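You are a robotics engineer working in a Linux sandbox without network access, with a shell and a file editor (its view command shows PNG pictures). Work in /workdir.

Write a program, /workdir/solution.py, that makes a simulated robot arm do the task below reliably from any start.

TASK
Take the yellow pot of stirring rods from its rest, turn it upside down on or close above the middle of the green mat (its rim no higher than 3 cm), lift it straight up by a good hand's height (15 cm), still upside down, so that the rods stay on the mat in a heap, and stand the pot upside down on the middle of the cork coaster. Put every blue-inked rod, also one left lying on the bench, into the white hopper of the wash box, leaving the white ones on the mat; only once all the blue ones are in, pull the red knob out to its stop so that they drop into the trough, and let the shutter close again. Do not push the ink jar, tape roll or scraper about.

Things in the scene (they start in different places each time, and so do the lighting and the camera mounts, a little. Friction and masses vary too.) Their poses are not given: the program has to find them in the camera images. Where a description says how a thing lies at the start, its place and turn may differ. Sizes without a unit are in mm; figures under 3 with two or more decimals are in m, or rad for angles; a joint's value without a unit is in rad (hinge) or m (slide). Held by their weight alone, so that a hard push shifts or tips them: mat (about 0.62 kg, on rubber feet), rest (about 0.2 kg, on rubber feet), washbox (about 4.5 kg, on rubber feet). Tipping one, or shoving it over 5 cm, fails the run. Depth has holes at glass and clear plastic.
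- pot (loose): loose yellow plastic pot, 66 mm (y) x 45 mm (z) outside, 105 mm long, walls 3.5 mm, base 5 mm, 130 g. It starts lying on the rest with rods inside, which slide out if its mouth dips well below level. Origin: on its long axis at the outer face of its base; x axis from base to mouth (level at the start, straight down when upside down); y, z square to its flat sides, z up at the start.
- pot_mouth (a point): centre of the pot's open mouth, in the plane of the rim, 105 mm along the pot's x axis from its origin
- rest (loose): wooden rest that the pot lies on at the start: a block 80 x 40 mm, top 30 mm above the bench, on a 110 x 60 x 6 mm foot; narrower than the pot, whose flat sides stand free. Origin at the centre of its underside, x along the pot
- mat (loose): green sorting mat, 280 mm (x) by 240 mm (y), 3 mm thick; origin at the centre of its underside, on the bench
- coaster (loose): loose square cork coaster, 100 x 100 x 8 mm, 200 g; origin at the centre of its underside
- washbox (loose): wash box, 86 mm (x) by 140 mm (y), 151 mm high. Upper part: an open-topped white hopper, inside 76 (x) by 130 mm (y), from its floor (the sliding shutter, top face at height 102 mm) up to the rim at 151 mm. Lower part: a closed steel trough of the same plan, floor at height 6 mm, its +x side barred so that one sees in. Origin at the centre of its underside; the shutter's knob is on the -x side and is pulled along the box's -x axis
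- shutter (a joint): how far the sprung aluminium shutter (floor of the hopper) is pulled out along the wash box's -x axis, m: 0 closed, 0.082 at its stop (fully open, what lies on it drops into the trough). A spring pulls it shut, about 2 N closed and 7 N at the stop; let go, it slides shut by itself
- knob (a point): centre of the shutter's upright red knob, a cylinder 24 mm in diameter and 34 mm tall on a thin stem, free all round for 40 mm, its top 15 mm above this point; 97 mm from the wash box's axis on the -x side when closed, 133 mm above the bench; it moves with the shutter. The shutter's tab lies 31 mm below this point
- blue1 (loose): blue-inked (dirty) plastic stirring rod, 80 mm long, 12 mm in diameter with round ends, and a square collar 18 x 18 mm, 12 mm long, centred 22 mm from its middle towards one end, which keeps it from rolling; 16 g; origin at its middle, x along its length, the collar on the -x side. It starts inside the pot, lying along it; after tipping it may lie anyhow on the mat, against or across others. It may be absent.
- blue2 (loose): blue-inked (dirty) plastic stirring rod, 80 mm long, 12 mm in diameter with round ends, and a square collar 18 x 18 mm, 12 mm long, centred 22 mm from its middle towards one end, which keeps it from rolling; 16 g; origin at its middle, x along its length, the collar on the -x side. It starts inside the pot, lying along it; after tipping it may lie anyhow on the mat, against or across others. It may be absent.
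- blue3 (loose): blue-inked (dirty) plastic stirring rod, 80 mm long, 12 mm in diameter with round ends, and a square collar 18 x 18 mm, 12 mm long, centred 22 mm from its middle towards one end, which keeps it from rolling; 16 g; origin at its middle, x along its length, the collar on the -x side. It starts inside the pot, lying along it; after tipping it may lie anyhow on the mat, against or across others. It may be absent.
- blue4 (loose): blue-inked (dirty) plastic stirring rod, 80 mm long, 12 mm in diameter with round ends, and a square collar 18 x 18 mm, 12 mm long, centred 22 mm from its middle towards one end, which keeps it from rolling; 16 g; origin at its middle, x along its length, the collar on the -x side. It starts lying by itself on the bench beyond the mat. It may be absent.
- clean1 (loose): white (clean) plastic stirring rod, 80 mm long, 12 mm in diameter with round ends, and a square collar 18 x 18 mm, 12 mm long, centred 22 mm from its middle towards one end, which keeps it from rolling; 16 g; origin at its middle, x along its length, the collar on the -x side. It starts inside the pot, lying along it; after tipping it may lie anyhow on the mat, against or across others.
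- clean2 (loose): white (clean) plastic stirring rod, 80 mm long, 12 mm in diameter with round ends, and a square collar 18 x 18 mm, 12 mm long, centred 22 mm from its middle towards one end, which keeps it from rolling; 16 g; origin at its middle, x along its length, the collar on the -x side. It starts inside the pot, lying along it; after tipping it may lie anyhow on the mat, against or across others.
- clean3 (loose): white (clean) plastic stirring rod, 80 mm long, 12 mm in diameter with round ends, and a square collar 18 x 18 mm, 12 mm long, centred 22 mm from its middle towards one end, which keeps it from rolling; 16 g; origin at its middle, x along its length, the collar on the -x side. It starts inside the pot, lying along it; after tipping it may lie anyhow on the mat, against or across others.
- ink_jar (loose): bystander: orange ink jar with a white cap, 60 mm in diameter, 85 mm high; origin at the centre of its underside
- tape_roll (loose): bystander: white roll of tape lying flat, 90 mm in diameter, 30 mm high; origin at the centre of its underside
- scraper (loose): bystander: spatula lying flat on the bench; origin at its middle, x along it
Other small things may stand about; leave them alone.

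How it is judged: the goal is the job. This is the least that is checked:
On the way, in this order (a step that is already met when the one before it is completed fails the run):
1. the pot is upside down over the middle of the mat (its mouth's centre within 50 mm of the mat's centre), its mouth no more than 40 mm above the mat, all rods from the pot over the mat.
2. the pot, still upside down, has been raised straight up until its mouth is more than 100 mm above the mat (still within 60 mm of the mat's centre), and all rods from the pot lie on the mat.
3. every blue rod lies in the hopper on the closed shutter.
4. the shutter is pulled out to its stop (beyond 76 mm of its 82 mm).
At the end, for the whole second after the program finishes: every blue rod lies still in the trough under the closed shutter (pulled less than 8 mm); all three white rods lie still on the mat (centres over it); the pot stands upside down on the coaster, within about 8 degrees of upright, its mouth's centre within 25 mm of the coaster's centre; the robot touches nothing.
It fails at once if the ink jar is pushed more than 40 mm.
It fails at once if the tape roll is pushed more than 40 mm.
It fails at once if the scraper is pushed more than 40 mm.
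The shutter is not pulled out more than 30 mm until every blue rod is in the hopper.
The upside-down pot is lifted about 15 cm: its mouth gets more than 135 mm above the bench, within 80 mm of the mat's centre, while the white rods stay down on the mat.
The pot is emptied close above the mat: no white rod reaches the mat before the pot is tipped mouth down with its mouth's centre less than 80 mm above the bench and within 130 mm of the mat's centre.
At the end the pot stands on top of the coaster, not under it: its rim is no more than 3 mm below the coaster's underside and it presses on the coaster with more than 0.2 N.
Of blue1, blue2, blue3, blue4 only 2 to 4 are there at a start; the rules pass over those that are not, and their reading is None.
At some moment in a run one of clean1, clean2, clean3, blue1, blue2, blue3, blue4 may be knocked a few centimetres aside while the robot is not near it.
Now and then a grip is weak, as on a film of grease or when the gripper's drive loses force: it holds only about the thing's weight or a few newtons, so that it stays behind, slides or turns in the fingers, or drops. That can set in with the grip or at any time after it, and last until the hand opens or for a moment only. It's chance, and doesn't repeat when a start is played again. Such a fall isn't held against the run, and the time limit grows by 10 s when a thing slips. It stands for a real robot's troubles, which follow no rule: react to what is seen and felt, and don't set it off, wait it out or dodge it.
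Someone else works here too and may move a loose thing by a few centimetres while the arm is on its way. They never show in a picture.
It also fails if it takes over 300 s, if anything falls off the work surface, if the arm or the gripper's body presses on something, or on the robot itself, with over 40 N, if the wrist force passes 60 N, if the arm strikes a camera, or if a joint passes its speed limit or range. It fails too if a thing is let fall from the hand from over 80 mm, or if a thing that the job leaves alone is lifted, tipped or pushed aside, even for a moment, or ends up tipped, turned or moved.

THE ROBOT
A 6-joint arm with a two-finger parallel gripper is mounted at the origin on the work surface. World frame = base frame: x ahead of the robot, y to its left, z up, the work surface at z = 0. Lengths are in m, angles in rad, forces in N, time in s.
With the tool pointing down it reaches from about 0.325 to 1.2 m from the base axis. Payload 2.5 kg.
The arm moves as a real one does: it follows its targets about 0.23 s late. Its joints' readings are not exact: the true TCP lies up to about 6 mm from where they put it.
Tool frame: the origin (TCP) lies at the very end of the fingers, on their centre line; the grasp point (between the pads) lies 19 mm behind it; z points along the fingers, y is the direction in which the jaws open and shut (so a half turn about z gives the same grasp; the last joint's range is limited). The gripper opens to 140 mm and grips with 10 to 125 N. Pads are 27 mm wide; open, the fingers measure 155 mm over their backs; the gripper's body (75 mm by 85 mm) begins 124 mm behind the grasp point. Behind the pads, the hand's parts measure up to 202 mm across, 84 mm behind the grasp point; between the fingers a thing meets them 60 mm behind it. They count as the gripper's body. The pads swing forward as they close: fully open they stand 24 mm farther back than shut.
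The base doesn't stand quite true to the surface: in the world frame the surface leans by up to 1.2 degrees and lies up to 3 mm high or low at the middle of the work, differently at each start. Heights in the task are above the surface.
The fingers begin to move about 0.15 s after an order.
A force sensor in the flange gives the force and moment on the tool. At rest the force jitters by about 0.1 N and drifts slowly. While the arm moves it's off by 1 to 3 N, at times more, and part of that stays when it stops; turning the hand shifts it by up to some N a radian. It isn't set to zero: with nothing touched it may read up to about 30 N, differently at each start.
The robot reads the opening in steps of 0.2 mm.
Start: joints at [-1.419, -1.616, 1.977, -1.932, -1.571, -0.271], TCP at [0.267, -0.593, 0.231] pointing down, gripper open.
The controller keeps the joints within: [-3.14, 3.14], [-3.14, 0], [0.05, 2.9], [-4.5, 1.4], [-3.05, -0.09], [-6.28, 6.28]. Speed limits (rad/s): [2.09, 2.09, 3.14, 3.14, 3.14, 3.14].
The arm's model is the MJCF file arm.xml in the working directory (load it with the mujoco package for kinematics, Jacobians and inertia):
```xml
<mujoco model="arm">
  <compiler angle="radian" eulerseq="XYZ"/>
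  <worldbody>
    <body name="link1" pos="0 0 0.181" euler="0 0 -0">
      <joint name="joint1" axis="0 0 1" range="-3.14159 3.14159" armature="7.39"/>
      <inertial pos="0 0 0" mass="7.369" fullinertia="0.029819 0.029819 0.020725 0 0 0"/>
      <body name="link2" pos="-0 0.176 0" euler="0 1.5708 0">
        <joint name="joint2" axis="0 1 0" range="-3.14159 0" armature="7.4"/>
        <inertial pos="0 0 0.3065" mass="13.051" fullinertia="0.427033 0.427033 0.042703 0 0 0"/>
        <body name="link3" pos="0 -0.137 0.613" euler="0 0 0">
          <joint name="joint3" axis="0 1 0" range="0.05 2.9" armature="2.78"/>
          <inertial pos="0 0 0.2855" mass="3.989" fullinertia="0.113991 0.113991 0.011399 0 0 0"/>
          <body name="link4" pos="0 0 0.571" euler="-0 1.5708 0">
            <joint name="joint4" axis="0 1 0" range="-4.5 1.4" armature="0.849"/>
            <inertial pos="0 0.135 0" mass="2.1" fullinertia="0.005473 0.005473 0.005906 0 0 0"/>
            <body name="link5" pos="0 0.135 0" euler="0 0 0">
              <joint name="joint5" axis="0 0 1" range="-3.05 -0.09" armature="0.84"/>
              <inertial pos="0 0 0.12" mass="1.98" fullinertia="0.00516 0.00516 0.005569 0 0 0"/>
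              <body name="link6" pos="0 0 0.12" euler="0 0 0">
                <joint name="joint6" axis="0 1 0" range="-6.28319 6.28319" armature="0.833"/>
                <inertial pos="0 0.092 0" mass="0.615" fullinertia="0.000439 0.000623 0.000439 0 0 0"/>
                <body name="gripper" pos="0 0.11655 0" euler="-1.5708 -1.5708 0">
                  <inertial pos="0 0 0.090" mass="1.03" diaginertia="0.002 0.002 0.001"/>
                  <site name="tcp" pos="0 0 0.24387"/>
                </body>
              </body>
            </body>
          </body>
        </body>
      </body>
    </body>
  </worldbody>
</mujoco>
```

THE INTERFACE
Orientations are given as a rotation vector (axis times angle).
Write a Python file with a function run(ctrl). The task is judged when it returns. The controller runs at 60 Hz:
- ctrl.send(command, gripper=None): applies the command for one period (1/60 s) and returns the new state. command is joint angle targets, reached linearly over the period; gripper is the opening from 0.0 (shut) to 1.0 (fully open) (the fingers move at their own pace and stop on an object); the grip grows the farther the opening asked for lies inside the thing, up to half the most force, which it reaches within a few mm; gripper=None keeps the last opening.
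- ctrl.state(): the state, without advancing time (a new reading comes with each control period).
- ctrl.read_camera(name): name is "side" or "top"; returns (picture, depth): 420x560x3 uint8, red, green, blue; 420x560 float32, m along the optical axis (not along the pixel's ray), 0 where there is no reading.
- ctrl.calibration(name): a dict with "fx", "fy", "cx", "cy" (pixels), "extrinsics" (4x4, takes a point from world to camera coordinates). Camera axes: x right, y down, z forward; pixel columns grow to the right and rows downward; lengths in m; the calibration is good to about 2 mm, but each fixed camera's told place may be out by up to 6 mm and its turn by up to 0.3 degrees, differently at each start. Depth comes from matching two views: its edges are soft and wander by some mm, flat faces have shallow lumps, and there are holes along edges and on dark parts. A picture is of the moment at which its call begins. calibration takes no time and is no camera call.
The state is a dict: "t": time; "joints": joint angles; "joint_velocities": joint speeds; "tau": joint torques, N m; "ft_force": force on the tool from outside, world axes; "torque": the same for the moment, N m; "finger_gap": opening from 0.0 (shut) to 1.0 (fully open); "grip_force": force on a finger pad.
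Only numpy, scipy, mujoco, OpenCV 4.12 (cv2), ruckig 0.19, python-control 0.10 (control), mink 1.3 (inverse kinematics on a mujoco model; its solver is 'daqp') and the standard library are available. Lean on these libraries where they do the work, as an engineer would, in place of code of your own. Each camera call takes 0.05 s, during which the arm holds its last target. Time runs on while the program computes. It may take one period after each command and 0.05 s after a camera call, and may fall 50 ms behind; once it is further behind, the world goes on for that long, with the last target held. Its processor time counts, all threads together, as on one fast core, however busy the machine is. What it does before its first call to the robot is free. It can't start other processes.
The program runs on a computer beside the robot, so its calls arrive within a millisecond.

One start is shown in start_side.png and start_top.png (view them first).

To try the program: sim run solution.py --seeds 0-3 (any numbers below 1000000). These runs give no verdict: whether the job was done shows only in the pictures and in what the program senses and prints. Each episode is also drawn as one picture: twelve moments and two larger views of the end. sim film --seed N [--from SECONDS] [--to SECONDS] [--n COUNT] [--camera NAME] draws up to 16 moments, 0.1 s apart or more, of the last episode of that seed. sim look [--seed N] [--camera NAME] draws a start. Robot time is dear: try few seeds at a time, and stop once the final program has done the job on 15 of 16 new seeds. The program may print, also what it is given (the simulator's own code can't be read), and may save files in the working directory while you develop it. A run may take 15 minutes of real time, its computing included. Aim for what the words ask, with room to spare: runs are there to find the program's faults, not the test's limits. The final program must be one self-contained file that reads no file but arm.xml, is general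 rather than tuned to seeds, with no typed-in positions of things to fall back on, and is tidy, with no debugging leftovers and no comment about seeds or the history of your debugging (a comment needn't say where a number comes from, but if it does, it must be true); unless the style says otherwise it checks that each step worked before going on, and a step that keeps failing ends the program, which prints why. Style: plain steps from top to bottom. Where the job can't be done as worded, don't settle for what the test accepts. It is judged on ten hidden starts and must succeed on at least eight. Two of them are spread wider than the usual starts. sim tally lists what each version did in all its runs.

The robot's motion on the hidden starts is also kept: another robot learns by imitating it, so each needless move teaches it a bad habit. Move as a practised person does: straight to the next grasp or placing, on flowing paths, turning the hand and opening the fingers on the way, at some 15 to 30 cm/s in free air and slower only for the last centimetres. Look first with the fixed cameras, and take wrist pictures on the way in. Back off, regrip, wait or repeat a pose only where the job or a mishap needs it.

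View /workdir/start_side.png

View /workdir/start_top.png

```bash
cd /workdir; ls -la; cat arm.xml; sim --help; nproc; python -V
```

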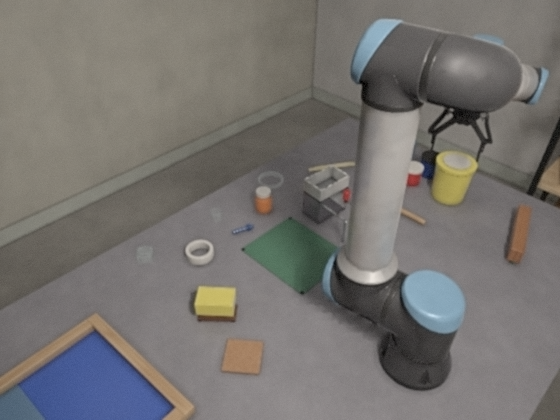

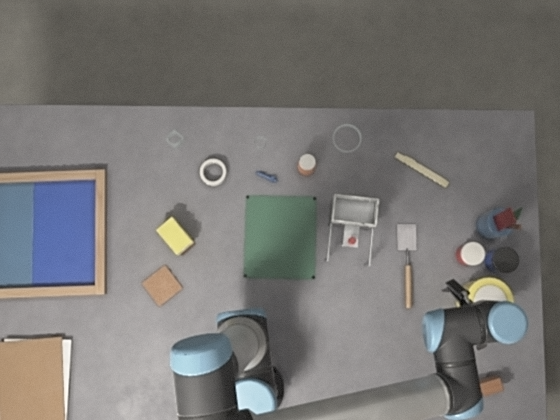

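```text
total 608
drwxr-xr-x  3 agent agent   4096 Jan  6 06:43 .
drwxr-xr-x 23 root  root    4096 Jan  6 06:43 ..
-rw-r--r--  1 agent agent   1916 Jan  1  1970 arm.xml
drwxr-xr-x  2 agent agent   4096 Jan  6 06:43 pics
-rw-r--r--  1 agent agent 298392 Jan  1  1970 start_side.png
-rw-r--r--  1 agent agent 305216 Jan  1  1970 start_top.png
<mujoco model="arm">
  <compiler angle="radian" eulerseq="XYZ"/>
  <worldbody>
    <body name="link1" pos="0 0 0.181" euler="0 0 -0">
      <joint name="joint1" axis="0 0 1" range="-3.14159 3.14159" armature="7.39"/>
      <inertial pos="0 0 0" mass="7.369" fullinertia="0.029819 0.029819 0.020725 0 0 0"/>
      <body name="link2" pos="-0 0.176 0" euler="0 1.5708 0">
        <joint name="joint2" axis="0 1 0" range="-3.14159 0" armature="7.4"/>
        <inertial pos="0 0 0.3065" mass="13.051" fullinertia="0.427033 0.427033 0.042703 0 0 0"/>
        <body name="link3" pos="0 -0.137 0.613" euler="0 0 0">
          <joint name="joint3" axis="0 1 0" range="0.05 2.9" armature="2.78"/>
          <inertial pos="0 0 0.2855" mass="3.989" fullinertia="0.113991 0.113991 0.011399 0 0 0"/>
          <body name="link4" pos="0 0 0.571" euler="-0 1.5708 0">
            <joint name="joint4" axis="0 1 0" range="-4.5 1.4" armature="0.849"/>
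            <inertial pos="0 0.135 0" mass="2.1" fullinertia="0.005473 0.005473 0.005906 0 0 0"/>
            <body name="link5" pos="0 0.135 0" euler="0 0 0">
              <joint name="joint5" axis="0 0 1" range="-3.05 -0.09" armature="0.84"/>
              <inertial pos="0 0 0.12" mass="1.98" fullinertia="0.00516 0.00516 0.005569 0 0 0"/>
              <body name="link6" pos="0 0 0.12" euler="0 0 0">
                <joint name="joint6" axis="0 1 0" range="-6.28319 6.28319" armature="0.833"/>
                <inertial pos="0 0.092 0" mass="0.615" fullinertia="0.000439 0.000623 0.000439 0 0 0"/>
                <body name="gripper" pos="0 0.11655 0" euler="-1.5708 -1.5708 0">
                  <inertial pos="0 0 0.090" mass="1.03" diaginertia="0.002 0.002 0.001"/>
                  <site name="tcp" pos="0 0 0.24387"/>
                </body>
              </body>
            </body>
          </body>
        </body>
      </body>
    </body>
  </worldbody>
</mujoco>usage: sim [-h] {run,look,film,tally} ...

positional arguments:
  {run,look,film,tally}

options:
  -h, --help            show this help message and exit
4
Python 3.13.15
```

```bash
cd /workdir; for c in run look film tally; do sim $c --help; done; ls pics; sim tally
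```

```text
usage: sim run [-h] [--seeds SEEDS] [--film] program

positional arguments:
  program

options:
  -h, --help     show this help message and exit
  --seeds SEEDS
  --film
usage: sim look [-h] [--seed SEED] [--camera CAMERA]

options:
  -h, --help       show this help message and exit
  --seed SEED
  --camera CAMERA
usage: sim film [-h] [--seed SEED] [--from START] [--to STOP] [--n N]
                [--camera CAMERA]

options:
  -h, --help       show this help message and exit
  --seed SEED
  --from START
  --to STOP
  --n N
  --camera CAMERA
usage: sim tally [-h] [program]

positional arguments:
  program

options:
  -h, --help  show this help message and exit
no runs yet
```

```bash
cd /workdir; mkdir -p data; cat > cap.py <<'E'
import numpy as np, os, pickle, time
def run(ctrl):
    out={}
    for c in ("top","side"):
        fr=[ctrl.read_camera(c) for _ in range(4)]
        out[c]=dict(rgb=np.array([f[0] for f in fr]),d=np.array([f[1] for f in fr]),cal=ctrl.calibration(c))
    out['s']=ctrl.state()
    print(out['s'], out['top']['cal'], out['side']['cal'])
    pickle.dump(out,open('/workdir/data/start_%d.pkl'%time.time_ns(),'wb'))
E
time sim run cap.py --seeds 0-7; ls -la data pics
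```

```text
seed 0: ran (1.7 s)
  peaks (forces smoothed over 0.04 s; joint_speed as a share of its limit): {'wrist_N': 0.03, 'joint_speed': 0.0}
  printed:
    {'t': 0.4, 'joints': array([-1.41899917, -1.61630009,  1.9774009 , -1.93189953, -1.57079768,
           -0.27099896]), 'joint_velocities': array([ 0.00129595, -0.00077841, -0.00039863,  0.00091902,  0.00057422,
           -0.00120563]), 'tau': array([-4.12449246e-01, -3.94579813e+01, -4.47962967e+01, -4.27271507e+00,
            2.59533425e-03, -7.61767847e-04]), 'ft_force': array([  8.46188334,  15.79499538, -26.05453136]), 'torque': array([ 0.4792336 , -0.02760818,  0.15450492]), 'grip_force': 0.0, 'finger_gap': 1.0004285714285712} {'fx': 559.6314785523099, 'fy': 559.6314785523099, 'cx': 280.68519610688816, 'cy': 213.76719951879548, 'extrinsics': array([[-0.00732669, -0.99991718, -0.0105803 , -0.08991937],
           [-0.98973249,  0.00876161, -0.14266337,  0.5969335 ],
           [ 0.14274426,  0.00942641, -0.98971472,  1.79510461],
           [ 0.        ,  0.        ,  0.        ,  1.        ]])} {'fx': 473.6446915656063, 'fy': 473.6446915656063, 'cx': 281.2448369680798, 'cy': 217.01153784329767, 'extrinsics': array([[-0.73329061, -0.67988591,  0.0063273 ,  0.36564077],
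           [-0.44528113,  0.47318351, -0.76014609,  0.38076684],
           [ 0.51381864, -0.56022542, -0.64972139,  1.2753479 ],
           [ 0.        ,  0.        ,  0.        ,  1.        ]])}
seed 1: ran (1.7 s)
  peaks (forces smoothed over 0.04 s; joint_speed as a share of its limit): {'wrist_N': 0.03, 'joint_speed': 0.0}
  printed:
    {'t': 0.4, 'joints': array([-1.41900059, -1.61629891,  1.97739898, -1.93190092, -1.57079997,
           -0.2710007 ]), 'joint_velocities': array([-0.00191142,  0.00133521,  0.000757  , -0.00221404,  0.00047461,
           -0.00011781]), 'tau': array([ 6.46870054e-01, -4.02134949e+01, -4.46103733e+01, -4.25192189e+00,
            4.78534675e-02,  9.05515620e-03]), 'ft_force': array([  2.51625639, -15.16565656,  -6.84552127]), 'torque': array([0.02870357, 0.01528341, 0.00274548]), 'grip_force': 0.0, 'finger_gap': 1.0004285714285712} {'fx': 559.6314785523099, 'fy': 559.6314785523099, 'cx': 280.68519610688816, 'cy': 213.76719951879548, 'extrinsics': array([[-2.00546361e-02, -9.99791509e-01, -3.84064073e-03,
            -6.45059382e-02],
           [-9.91040055e-01,  2.03861628e-02, -1.32000051e-01,
             5.94019617e-01],
           [ 1.32050826e-01,  1.15901582e-03, -9.91242269e-01,
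             1.82112587e+00],
           [ 0.00000000e+00,  0.00000000e+00,  0.00000000e+00,
             1.00000000e+00]])} {'fx': 473.6446915656063, 'fy': 473.6446915656063, 'cx': 281.2448369680798, 'cy': 217.01153784329767, 'extrinsics': array([[-0.7528906 , -0.65813714, -0.00335415,  0.38696979],
           [-0.42898088,  0.49459449, -0.7558781 ,  0.36697466],
           [ 0.4991304 , -0.56765465, -0.65470379,  1.29947349],
           [ 0.        ,  0.        ,  0.        ,  1.        ]])}
seed 2: ran (1.7 s)
  peaks (forces smoothed over 0.04 s; joint_speed as a share of its limit): {'wrist_N': 0.05, 'joint_speed': 0.0}
  printed:
    {'t': 0.4, 'joints': array([-1.41899845, -1.61629637,  1.97739965, -1.93190168, -1.5708006 ,
           -0.27099929]), 'joint_velocities': array([-0.00330932,  0.00043407,  0.00058428,  0.00350485,  0.00094629,
            0.00086472]), 'tau': array([-6.56927663e-01, -3.92824050e+01, -4.48166434e+01, -4.28245094e+00,
           -7.51137549e-03, -5.82015611e-03]), 'ft_force': array([ -0.3547274 ,  -5.70378973, -22.38275308]), 'torque': array([ 0.16097476, -0.34732096,  0.07581387]), 'grip_force': 0.0, 'finger_gap': 1.0004285714285712} {'fx': 559.6314785523099, 'fy': 559.6314785523099, 'cx': 280.68519610688816, 'cy': 213.76719951879548, 'extrinsics': array([[ 0.01446235, -0.99988607,  0.00432319, -0.10273185],
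           [-0.98849073, -0.01494842, -0.15054108,  0.59902442],
           [ 0.15058855, -0.00209625, -0.9885943 ,  1.81331382],
           [ 0.        ,  0.        ,  0.        ,  1.        ]])} {'fx': 473.6446915656063, 'fy': 473.6446915656063, 'cx': 281.2448369680798, 'cy': 217.01153784329767, 'extrinsics': array([[-0.73837146, -0.67432911, -0.00937287,  0.3816344 ],
           [-0.43370335,  0.48544426, -0.75910821,  0.38626197],
           [ 0.51643877, -0.55643879, -0.65089697,  1.30799924],
           [ 0.        ,  0.        ,  0.        ,  1.        ]])}
seed 3: ran (1.7 s)
  peaks (forces smoothed over 0.04 s; joint_speed as a share of its limit): {'wrist_N': 0.05, 'joint_speed': 0.0}
  printed:
    {'t': 0.4, 'joints': array([-1.41899817, -1.61630136,  1.9774016 , -1.93190224, -1.57079953,
           -0.27099808]), 'joint_velocities': array([ 0.00152031, -0.00193336, -0.00227525,  0.00060403, -0.00121266,
            0.00315168]), 'tau': array([-9.01642938e-01, -4.01008308e+01, -4.46235048e+01, -4.25525416e+00,
           -3.41332743e-02,  3.50967666e-03]), 'ft_force': array([ 7.42177805, -0.07833846,  1.1340741 ]), 'torque': array([-0.00798946, -0.10074977,  0.06245184]), 'grip_force': 0.0, 'finger_gap': 1.0004285714285712} {'fx': 559.6314785523099, 'fy': 559.6314785523099, 'cx': 280.68519610688816, 'cy': 213.76719951879548, 'extrinsics': array([[ 0.02335002, -0.99969755, -0.00771953, -0.08400237],
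           [-0.98899673, -0.02197039, -0.14629686,  0.57225669],
           [ 0.14608301,  0.01105062, -0.98921061,  1.81457038],
           [ 0.        ,  0.        ,  0.        ,  1.        ]])} {'fx': 473.6446915656063, 'fy': 473.6446915656063, 'cx': 281.2448369680798, 'cy': 217.01153784329767, 'extrinsics': array([[-0.74378806, -0.66836783, -0.00798501,  0.35838762],
           [-0.40862473,  0.46412392, -0.78588474,  0.37312946],
           [ 0.52896611, -0.58126881, -0.61832146,  1.28417227],
           [ 0.        ,  0.        ,  0.        ,  1.        ]])}
seed 4: ran (1.7 s)
  peaks (forces smoothed over 0.04 s; joint_speed as a share of its limit): {'wrist_N': 0.03, 'joint_speed': 0.0}
  printed:
    {'t': 0.4, 'joints': array([-1.41900207, -1.61630036,  1.9774005 , -1.93189964, -1.57079803,
           -0.27099893]), 'joint_velocities': array([-0.00358251,  0.0015543 , -0.00162218, -0.00036932,  0.00096131,
            0.00224056]), 'tau': array([ 5.63449833e-01, -4.04719434e+01, -4.45536936e+01, -4.23864958e+00,
            4.39151499e-02, -1.17040425e-02]), 'ft_force': array([-18.77701255,  -1.89056466,  -5.45101643]), 'torque': array([-0.07561408,  0.51766926,  0.11819381]), 'grip_force': 0.0, 'finger_gap': 1.0004285714285712} {'fx': 559.6314785523099, 'fy': 559.6314785523099, 'cx': 280.68519610688816, 'cy': 213.76719951879548, 'extrinsics': array([[ 0.01184519, -0.99991869, -0.00472377, -0.08231221],
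           [-0.99034767, -0.01107911, -0.13816203,  0.59567787],
           [ 0.13809846,  0.00631473, -0.99039837,  1.82432183],
           [ 0.        ,  0.        ,  0.        ,  1.        ]])} {'fx': 473.6446915656063, 'fy': 473.6446915656063, 'cx': 281.2448369680798, 'cy': 217.01153784329767, 'extrinsics': array([[-0.75191611, -0.65909757,  0.01457908,  0.35927208],
           [-0.44555281,  0.4917506 , -0.74810697,  0.38248885],
           [ 0.48590622, -0.56900944, -0.66341798,  1.29656673],
           [ 0.        ,  0.        ,  0.        ,  1.        ]])}
seed 5: ran (1.7 s)
  peaks (forces smoothed over 0.04 s; joint_speed as a share of its limit): {'wrist_N': 0.04, 'joint_speed': 0.0}
  printed:
    {'t': 0.4, 'joints': array([-1.41899804, -1.61629787,  1.97740122, -1.93190123, -1.57079854,
           -0.27100101]), 'joint_velocities': array([-0.0007642 , -0.00049502,  0.00301185, -0.00014308,  0.00226641,
            0.00307379]), 'tau': array([-6.44481016e-01, -3.89874281e+01, -4.48878038e+01, -4.28208450e+00,
            5.22741616e-03, -5.82960219e-03]), 'ft_force': array([  3.56824282, -18.35690522,  -3.74561948]), 'torque': array([-1.25179877, -0.1286682 , -0.51425754]), 'grip_force': 0.0, 'finger_gap': 1.0004285714285712} {'fx': 559.6314785523099, 'fy': 559.6314785523099, 'cx': 280.68519610688816, 'cy': 213.76719951879548, 'extrinsics': array([[-0.01611233, -0.99984505, -0.00708993, -0.08254329],
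           [-0.99001874,  0.01694611, -0.13991326,  0.58643745],
           [ 0.14001173,  0.00476484, -0.99013838,  1.80595605],
           [ 0.        ,  0.        ,  0.        ,  1.        ]])} {'fx': 473.6446915656063, 'fy': 473.6446915656063, 'cx': 281.2448369680798, 'cy': 217.01153784329767, 'extrinsics': array([[-0.75089764, -0.65957581, -0.03335396,  0.38047841],
           [-0.40763658,  0.50262786, -0.7623632 ,  0.37590134],
           [ 0.51960096, -0.55886043, -0.6462893 ,  1.29701273],
           [ 0.        ,  0.        ,  0.        ,  1.        ]])}
seed 6: ran (1.7 s)
  peaks (forces smoothed over 0.04 s; joint_speed as a share of its limit): {'wrist_N': 0.02, 'joint_speed': 0.0}
  printed:
    {'t': 0.4, 'joints': array([-1.41900004, -1.61629791,  1.97740006, -1.93189902, -1.5707974 ,
           -0.2709998 ]), 'joint_velocities': array([ 0.00079361,  0.00210751, -0.00186633,  0.00090774, -0.00103217,
           -0.00149704]), 'tau': array([ 3.64958509e-01, -3.98964831e+01, -4.46865839e+01, -4.25544632e+00,
            3.96930805e-02,  9.54059430e-03]), 'ft_force': array([-7.7248044 , 21.06463533,  2.36713347]), 'torque': array([ 0.64104668,  0.32081053, -0.65685334]), 'grip_force': 0.0, 'finger_gap': 1.0004285714285712} {'fx': 559.6314785523099, 'fy': 559.6314785523099, 'cx': 280.68519610688816, 'cy': 213.76719951879548, 'extrinsics': array([[ 1.26933648e-02, -9.99919337e-01,  4.44123442e-04,
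            -1.07098318e-01],
           [-9.92799351e-01, -1.26558887e-02, -1.19118749e-01,
             5.99314851e-01],
           [ 1.19114762e-01,  1.07109228e-03, -9.92879915e-01,
             1.81973291e+00],
           [ 0.00000000e+00,  0.00000000e+00,  0.00000000e+00,
             1.00000000e+00]])} {'fx': 473.6446915656063, 'fy': 473.6446915656063, 'cx': 281.2448369680798, 'cy': 217.01153784329767, 'extrinsics': array([[-0.73842727, -0.67376582,  0.02765487,  0.35319847],
           [-0.45121356,  0.46320784, -0.76278753,  0.40638394],
           [ 0.50113021, -0.57574137, -0.64605757,  1.28909178],
           [ 0.        ,  0.        ,  0.        ,  1.        ]])}
seed 7: ran (1.7 s)
  peaks (forces smoothed over 0.04 s; joint_speed as a share of its limit): {'wrist_N': 0.03, 'joint_speed': 0.0}
  printed:
    {'t': 0.4, 'joints': array([-1.41900187, -1.61629891,  1.97739996, -1.93189911, -1.57079569,
           -0.27099901]), 'joint_velocities': array([ 0.00129422,  0.00177834,  0.00179049, -0.00369441,  0.00067616,
            0.00065809]), 'tau': array([-9.52000375e-01, -3.91688770e+01, -4.48433643e+01, -4.28351786e+00,
           -1.65444066e-02, -5.76397252e-04]), 'ft_force': array([  4.6399487 , -14.83091626,   1.31916301]), 'torque': array([-0.35330558, -0.13723807, -0.1664691 ]), 'grip_force': 0.0, 'finger_gap': 1.0004285714285712} {'fx': 559.6314785523099, 'fy': 559.6314785523099, 'cx': 280.68519610688816, 'cy': 213.76719951879548, 'extrinsics': array([[ 0.02972977, -0.99931263, -0.02214511, -0.08790904],
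           [-0.98638559, -0.02574588, -0.16242113,  0.59038562],
           [ 0.16173934,  0.02667236, -0.986473  ,  1.79213867],
           [ 0.        ,  0.        ,  0.        ,  1.        ]])} {'fx': 473.6446915656063, 'fy': 473.6446915656063, 'cx': 281.2448369680798, 'cy': 217.01153784329767, 'extrinsics': array([[-0.74310159, -0.66801049, -0.03952246,  0.37732806],
           [-0.42012217,  0.51168878, -0.74944776,  0.34868016],
           [ 0.52086216, -0.54031156, -0.66088276,  1.2937999 ],
           [ 0.        ,  0.        ,  0.        ,  1.        ]])}
8 run
data:
total 102920
drwxr-xr-x 2 agent agent     4096 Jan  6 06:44 .
drwxr-xr-x 4 agent agent     4096 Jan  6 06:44 ..
-rw-r--r-- 1 agent agent 13172537 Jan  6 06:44 start_1799217850857562091.pkl
-rw-r--r-- 1 agent agent 13172537 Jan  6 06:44 start_1799217850887837589.pkl
-rw-r--r-- 1 agent agent 13172537 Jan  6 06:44 start_1799217850901209918.pkl
-rw-r--r-- 1 agent agent 13172537 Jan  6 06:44 start_1799217850909662518.pkl
-rw-r--r-- 1 agent agent 13172537 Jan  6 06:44 start_1799217855595641358.pkl
-rw-r--r-- 1 agent agent 13172537 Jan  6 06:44 start_1799217855602515338.pkl
-rw-r--r-- 1 agent agent 13172537 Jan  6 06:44 start_1799217855623228977.pkl
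-rw-r--r-- 1 agent agent 13172537 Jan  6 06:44 start_1799217855813403506.pkl

pics:
total 8
drwxr-xr-x 2 agent agent 4096 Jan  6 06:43 .
drwxr-xr-x 4 agent agent 4096 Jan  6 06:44 ..

real	0m9.702s
user	0m0.021s
sys	0m0.000s
```

```bash
cd /workdir; cat > v0.py <<'E'
import pickle,glob,numpy as np,cv2
ref=[-0.00732669,-0.02005,0.01446,0.02335,0.011845,-0.016112,0.012693,0.02973]
import os
for f in glob.glob('data/start_1*.pkl'):
    d=pickle.load(open(f,'rb')); k=np.argmin(np.abs(np.array(ref)-d['top']['cal']['extrinsics'][0,0])); os.rename(f,f'data/s{k}.pkl')
T=[];S=[]
for k in range(8):
    d=pickle.load(open(f'data/s{k}.pkl','rb'))
    T.append(cv2.resize(d['top']['rgb'].mean(0).astype(np.uint8)[90:350,90:470,::-1],None,fx=2,fy=2,interpolation=cv2.INTER_CUBIC))
    S.append(cv2.resize(d['side']['rgb'].mean(0).astype(np.uint8)[130:390,90:470,::-1],None,fx=2,fy=2,interpolation=cv2.INTER_CUBIC))
for n,L in (('T',T),('S',S)):
  for j in (0,1):
    cv2.imwrite(f'pics/{n}{j}.png',np.vstack([np.hstack(L[4*j:4*j+2]),np.hstack(L[4*j+2:4*j+4])]))
E
python v0.py
```

View /workdir/pics/T0.png

View /workdir/pics/T1.png

View /workdir/pics/S0.png

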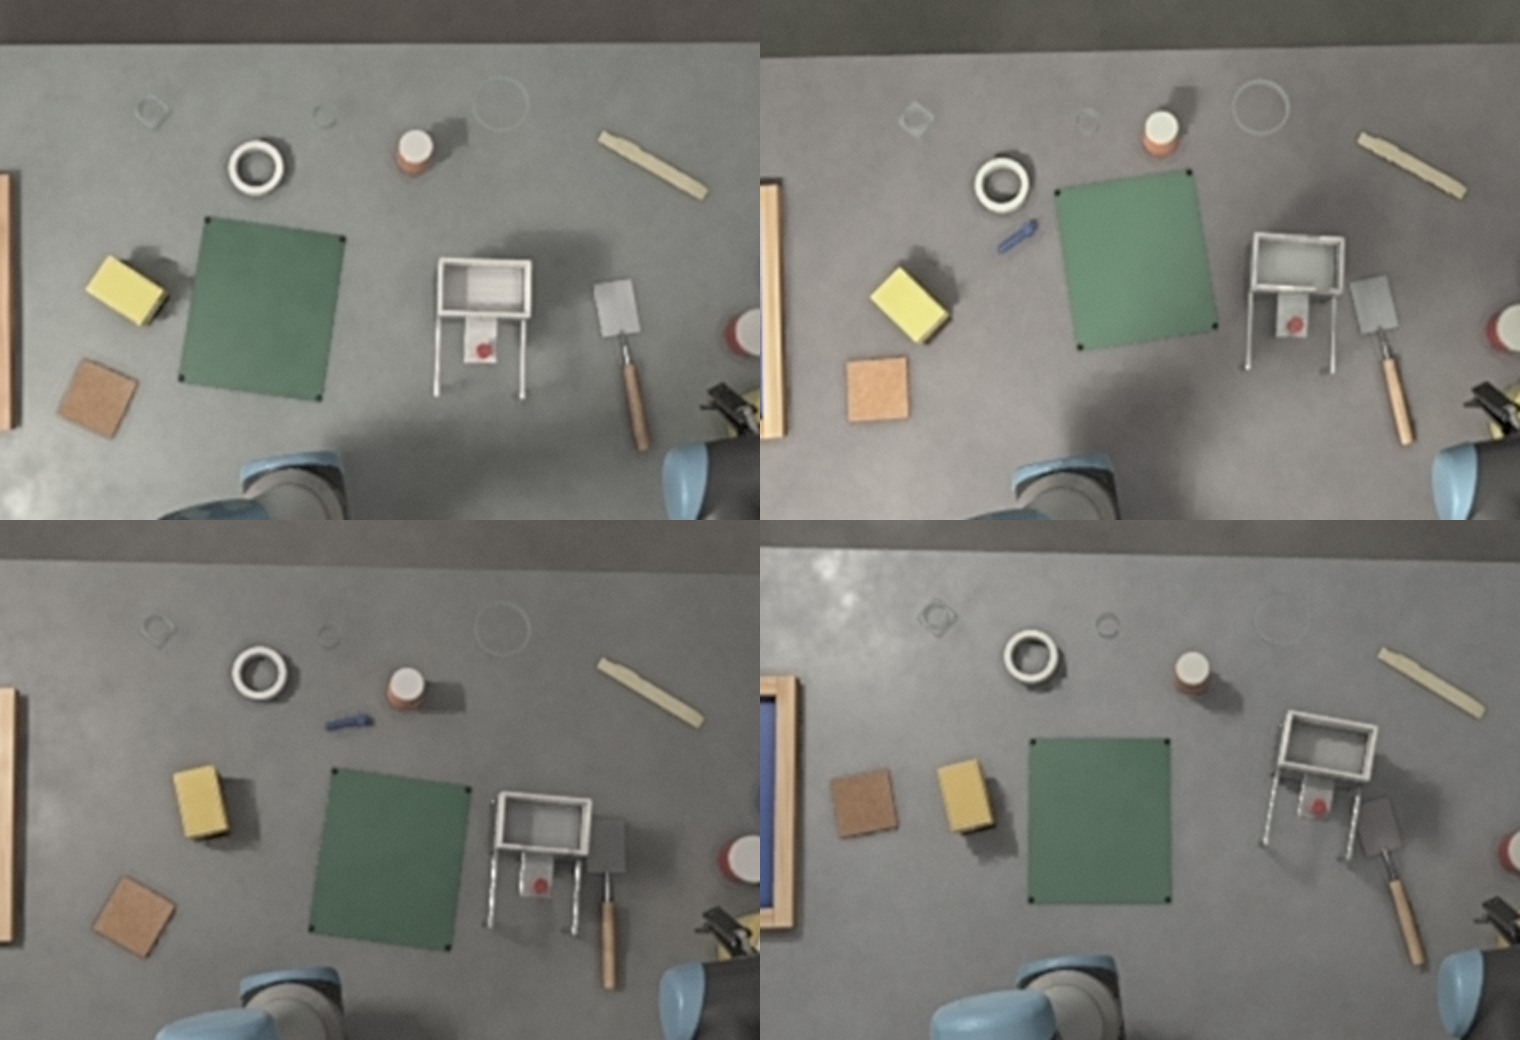

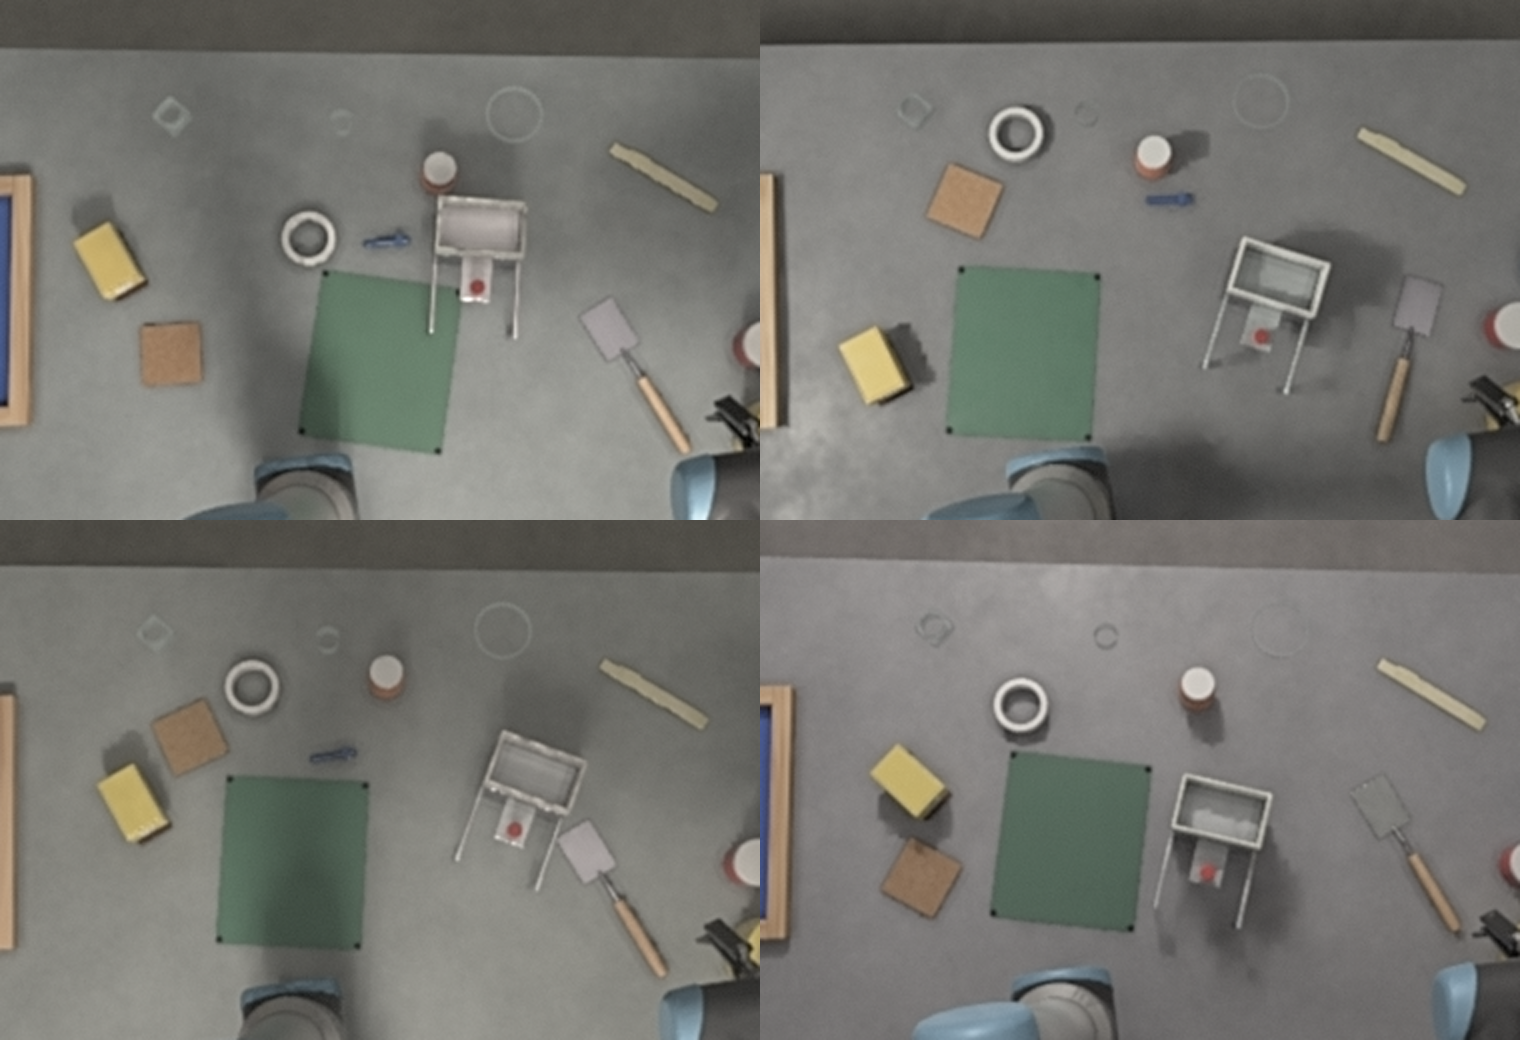

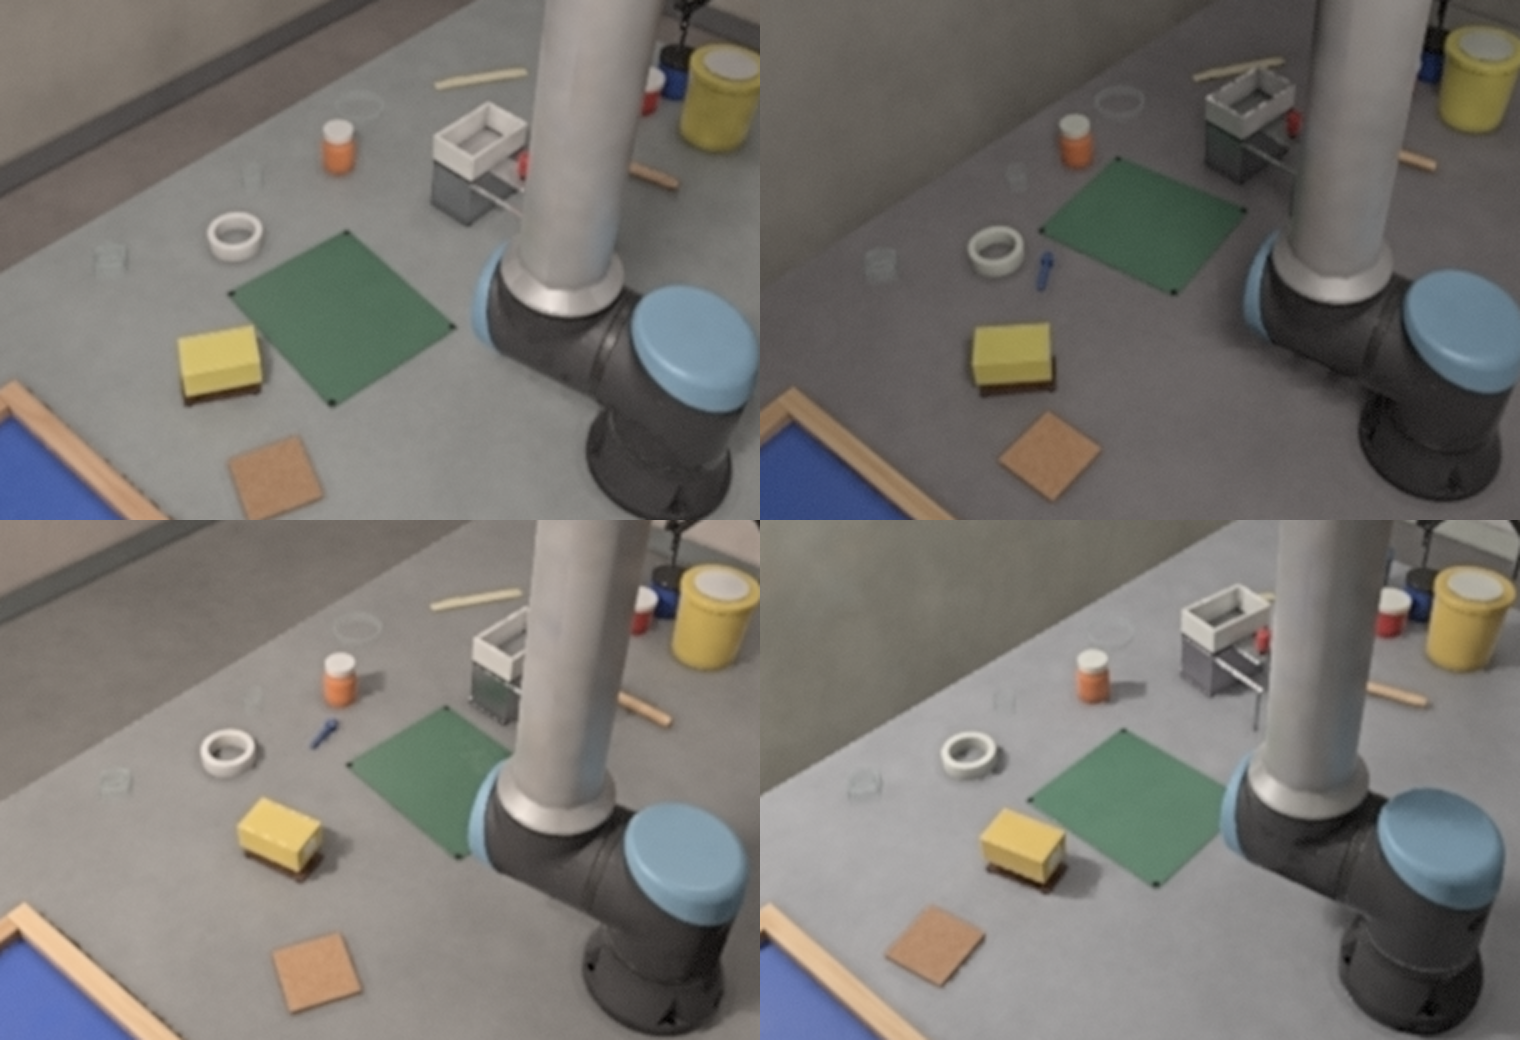

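```bash
cd /workdir; cat > v1.py <<'E'
import pickle,numpy as np,cv2
def cloud(d,cal):
    v,u=np.mgrid[:420,:560]
    P=np.stack([(u-cal['cx'])/cal['fx']*d,(v-cal['cy'])/cal['fy']*d,d],-1)
    E=np.linalg.inv(cal['extrinsics']); return P@E[:3,:3].T+E[:3,3]
rows=[]
for k in range(8):
    D=pickle.load(open(f'data/s{k}.pkl','rb')); row=[]
    for c in ('top','side'):
        rgb=D[c]['rgb'].mean(0).astype(np.uint8); d=D[c]['d'][0]
        P=cloud(d,D[c]['cal']); hsv=cv2.cvtColor(rgb,cv2.COLOR_RGB2HSV)
        m=(hsv[...,0]>18)&(hsv[...,0]<35)&(hsv[...,1]>90)&(P[...,1]>0)&(P[...,2]>.05)&(d>0)&(P[...,1]<.7)
        v,u=np.nonzero(m); u=int(np.median(u)); v=int(np.median(v))
        print(k,c,np.median(P[m],0), np.linalg.inv(D[c]['cal']['extrinsics'])[:3,3], 'temporal',np.median(D[c]['d'].std(0)))
        s=np.s_[v-30:v+30,u-30:u+30]
        z=cv2.applyColorMap(np.clip((P[s][...,2]+.01)/.1*255,0,255).astype(np.uint8),cv2.COLORMAP_TURBO); z[d[s]==0]=0
        row+=[rgb[s][...,::-1],z]
    rows.append(np.hstack(row))
im=np.hstack([np.vstack(rows[:4]),np.vstack(rows[4:])])
cv2.imwrite('pics/a.png',cv2.resize(im,None,fx=4,fy=4,interpolation=cv2.INTER_NEAREST))
D=pickle.load(open(f'data/s5.pkl','rb'));o=[]
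for c in ('top','side'):
  for dd in (D[c]['d'][0],np.median(D[c]['d'],0)):
    P=cloud(dd,D[c]['cal']);z=cv2.applyColorMap(np.clip((P[...,2]+.03)/.08*255,0,255).astype(np.uint8),cv2.COLORMAP_TURBO); z[dd==0]=0;o.append(z)
cv2.imwrite('pics/b.png',cv2.resize(np.vstack([np.hstack(o[:2]),np.hstack(o[2:])]),None,fx=1.5,fy=1.5,interpolation=cv2.INTER_NEAREST))
E
python v1.py
```

View /workdir/pics/a.png

View /workdir/pics/b.png

```text
0 top [0.5252979  0.31599133 0.08491167] [ 0.33390479 -0.11206343  1.86085062] temporal 0.0051449183
0 side [0.50306365 0.32419234 0.07808346] [-0.2176283   0.78290374  1.11574571] temporal 0.0041838866
1 top [0.50429717 0.30584378 0.06805949] [ 0.34692242 -0.07871298  1.88333981] temporal 0.0053390353
1 side [0.5015501  0.29586362 0.06975355] [-0.19983568  0.81082771  1.12945628] temporal 0.0038436702
2 top [0.5377168  0.19697806 0.07516732] [ 0.32055153 -0.08996451  1.88325362] temporal 0.005338083
2 side [0.53450461 0.21844638 0.07098045] [-0.22619046  0.79766004  1.14816439] temporal 0.0046299947
3 top [0.51723028 0.21706155 0.06054113] [ 0.30284354 -0.09145639  1.87806317] temporal 0.005250121
3 side [0.51186774 0.23131754 0.07161342] [-0.26024925  0.81280574  1.09012974] temporal 0.003966786
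4 top [0.56713386 0.37582055 0.07085689] [ 0.33896716 -0.08722604  1.88871661] temporal 0.005285156
4 side [0.56838241 0.38178457 0.06370497] [-0.18944838  0.78646493  1.14107039] temporal 0.004363148
5 top [0.39652734 0.33756084 0.07942242] [ 0.32639908 -0.10107342  1.86961155] temporal 0.0052050073
5 side [0.39278737 0.34987763 0.07829204] [-0.23499758  0.78686496  1.13750926] temporal 0.004206447
6 top [0.53677755 0.30348218 0.08274518] [ 0.37960178 -0.10145392  1.87821345] temporal 0.005217258
6 side [0.5289871  0.32686765 0.0823371 ] [-0.20182551  0.7919163   1.13304445] temporal 0.0040327115
7 top [0.5568922  0.30791901 0.06791885] [ 0.29510206 -0.12044918  1.86184075] temporal 0.005180775
7 side [0.54751356 0.32218316 0.07753257] [-0.24701007  0.77269842  1.13128055] temporal 0.0041360892
```

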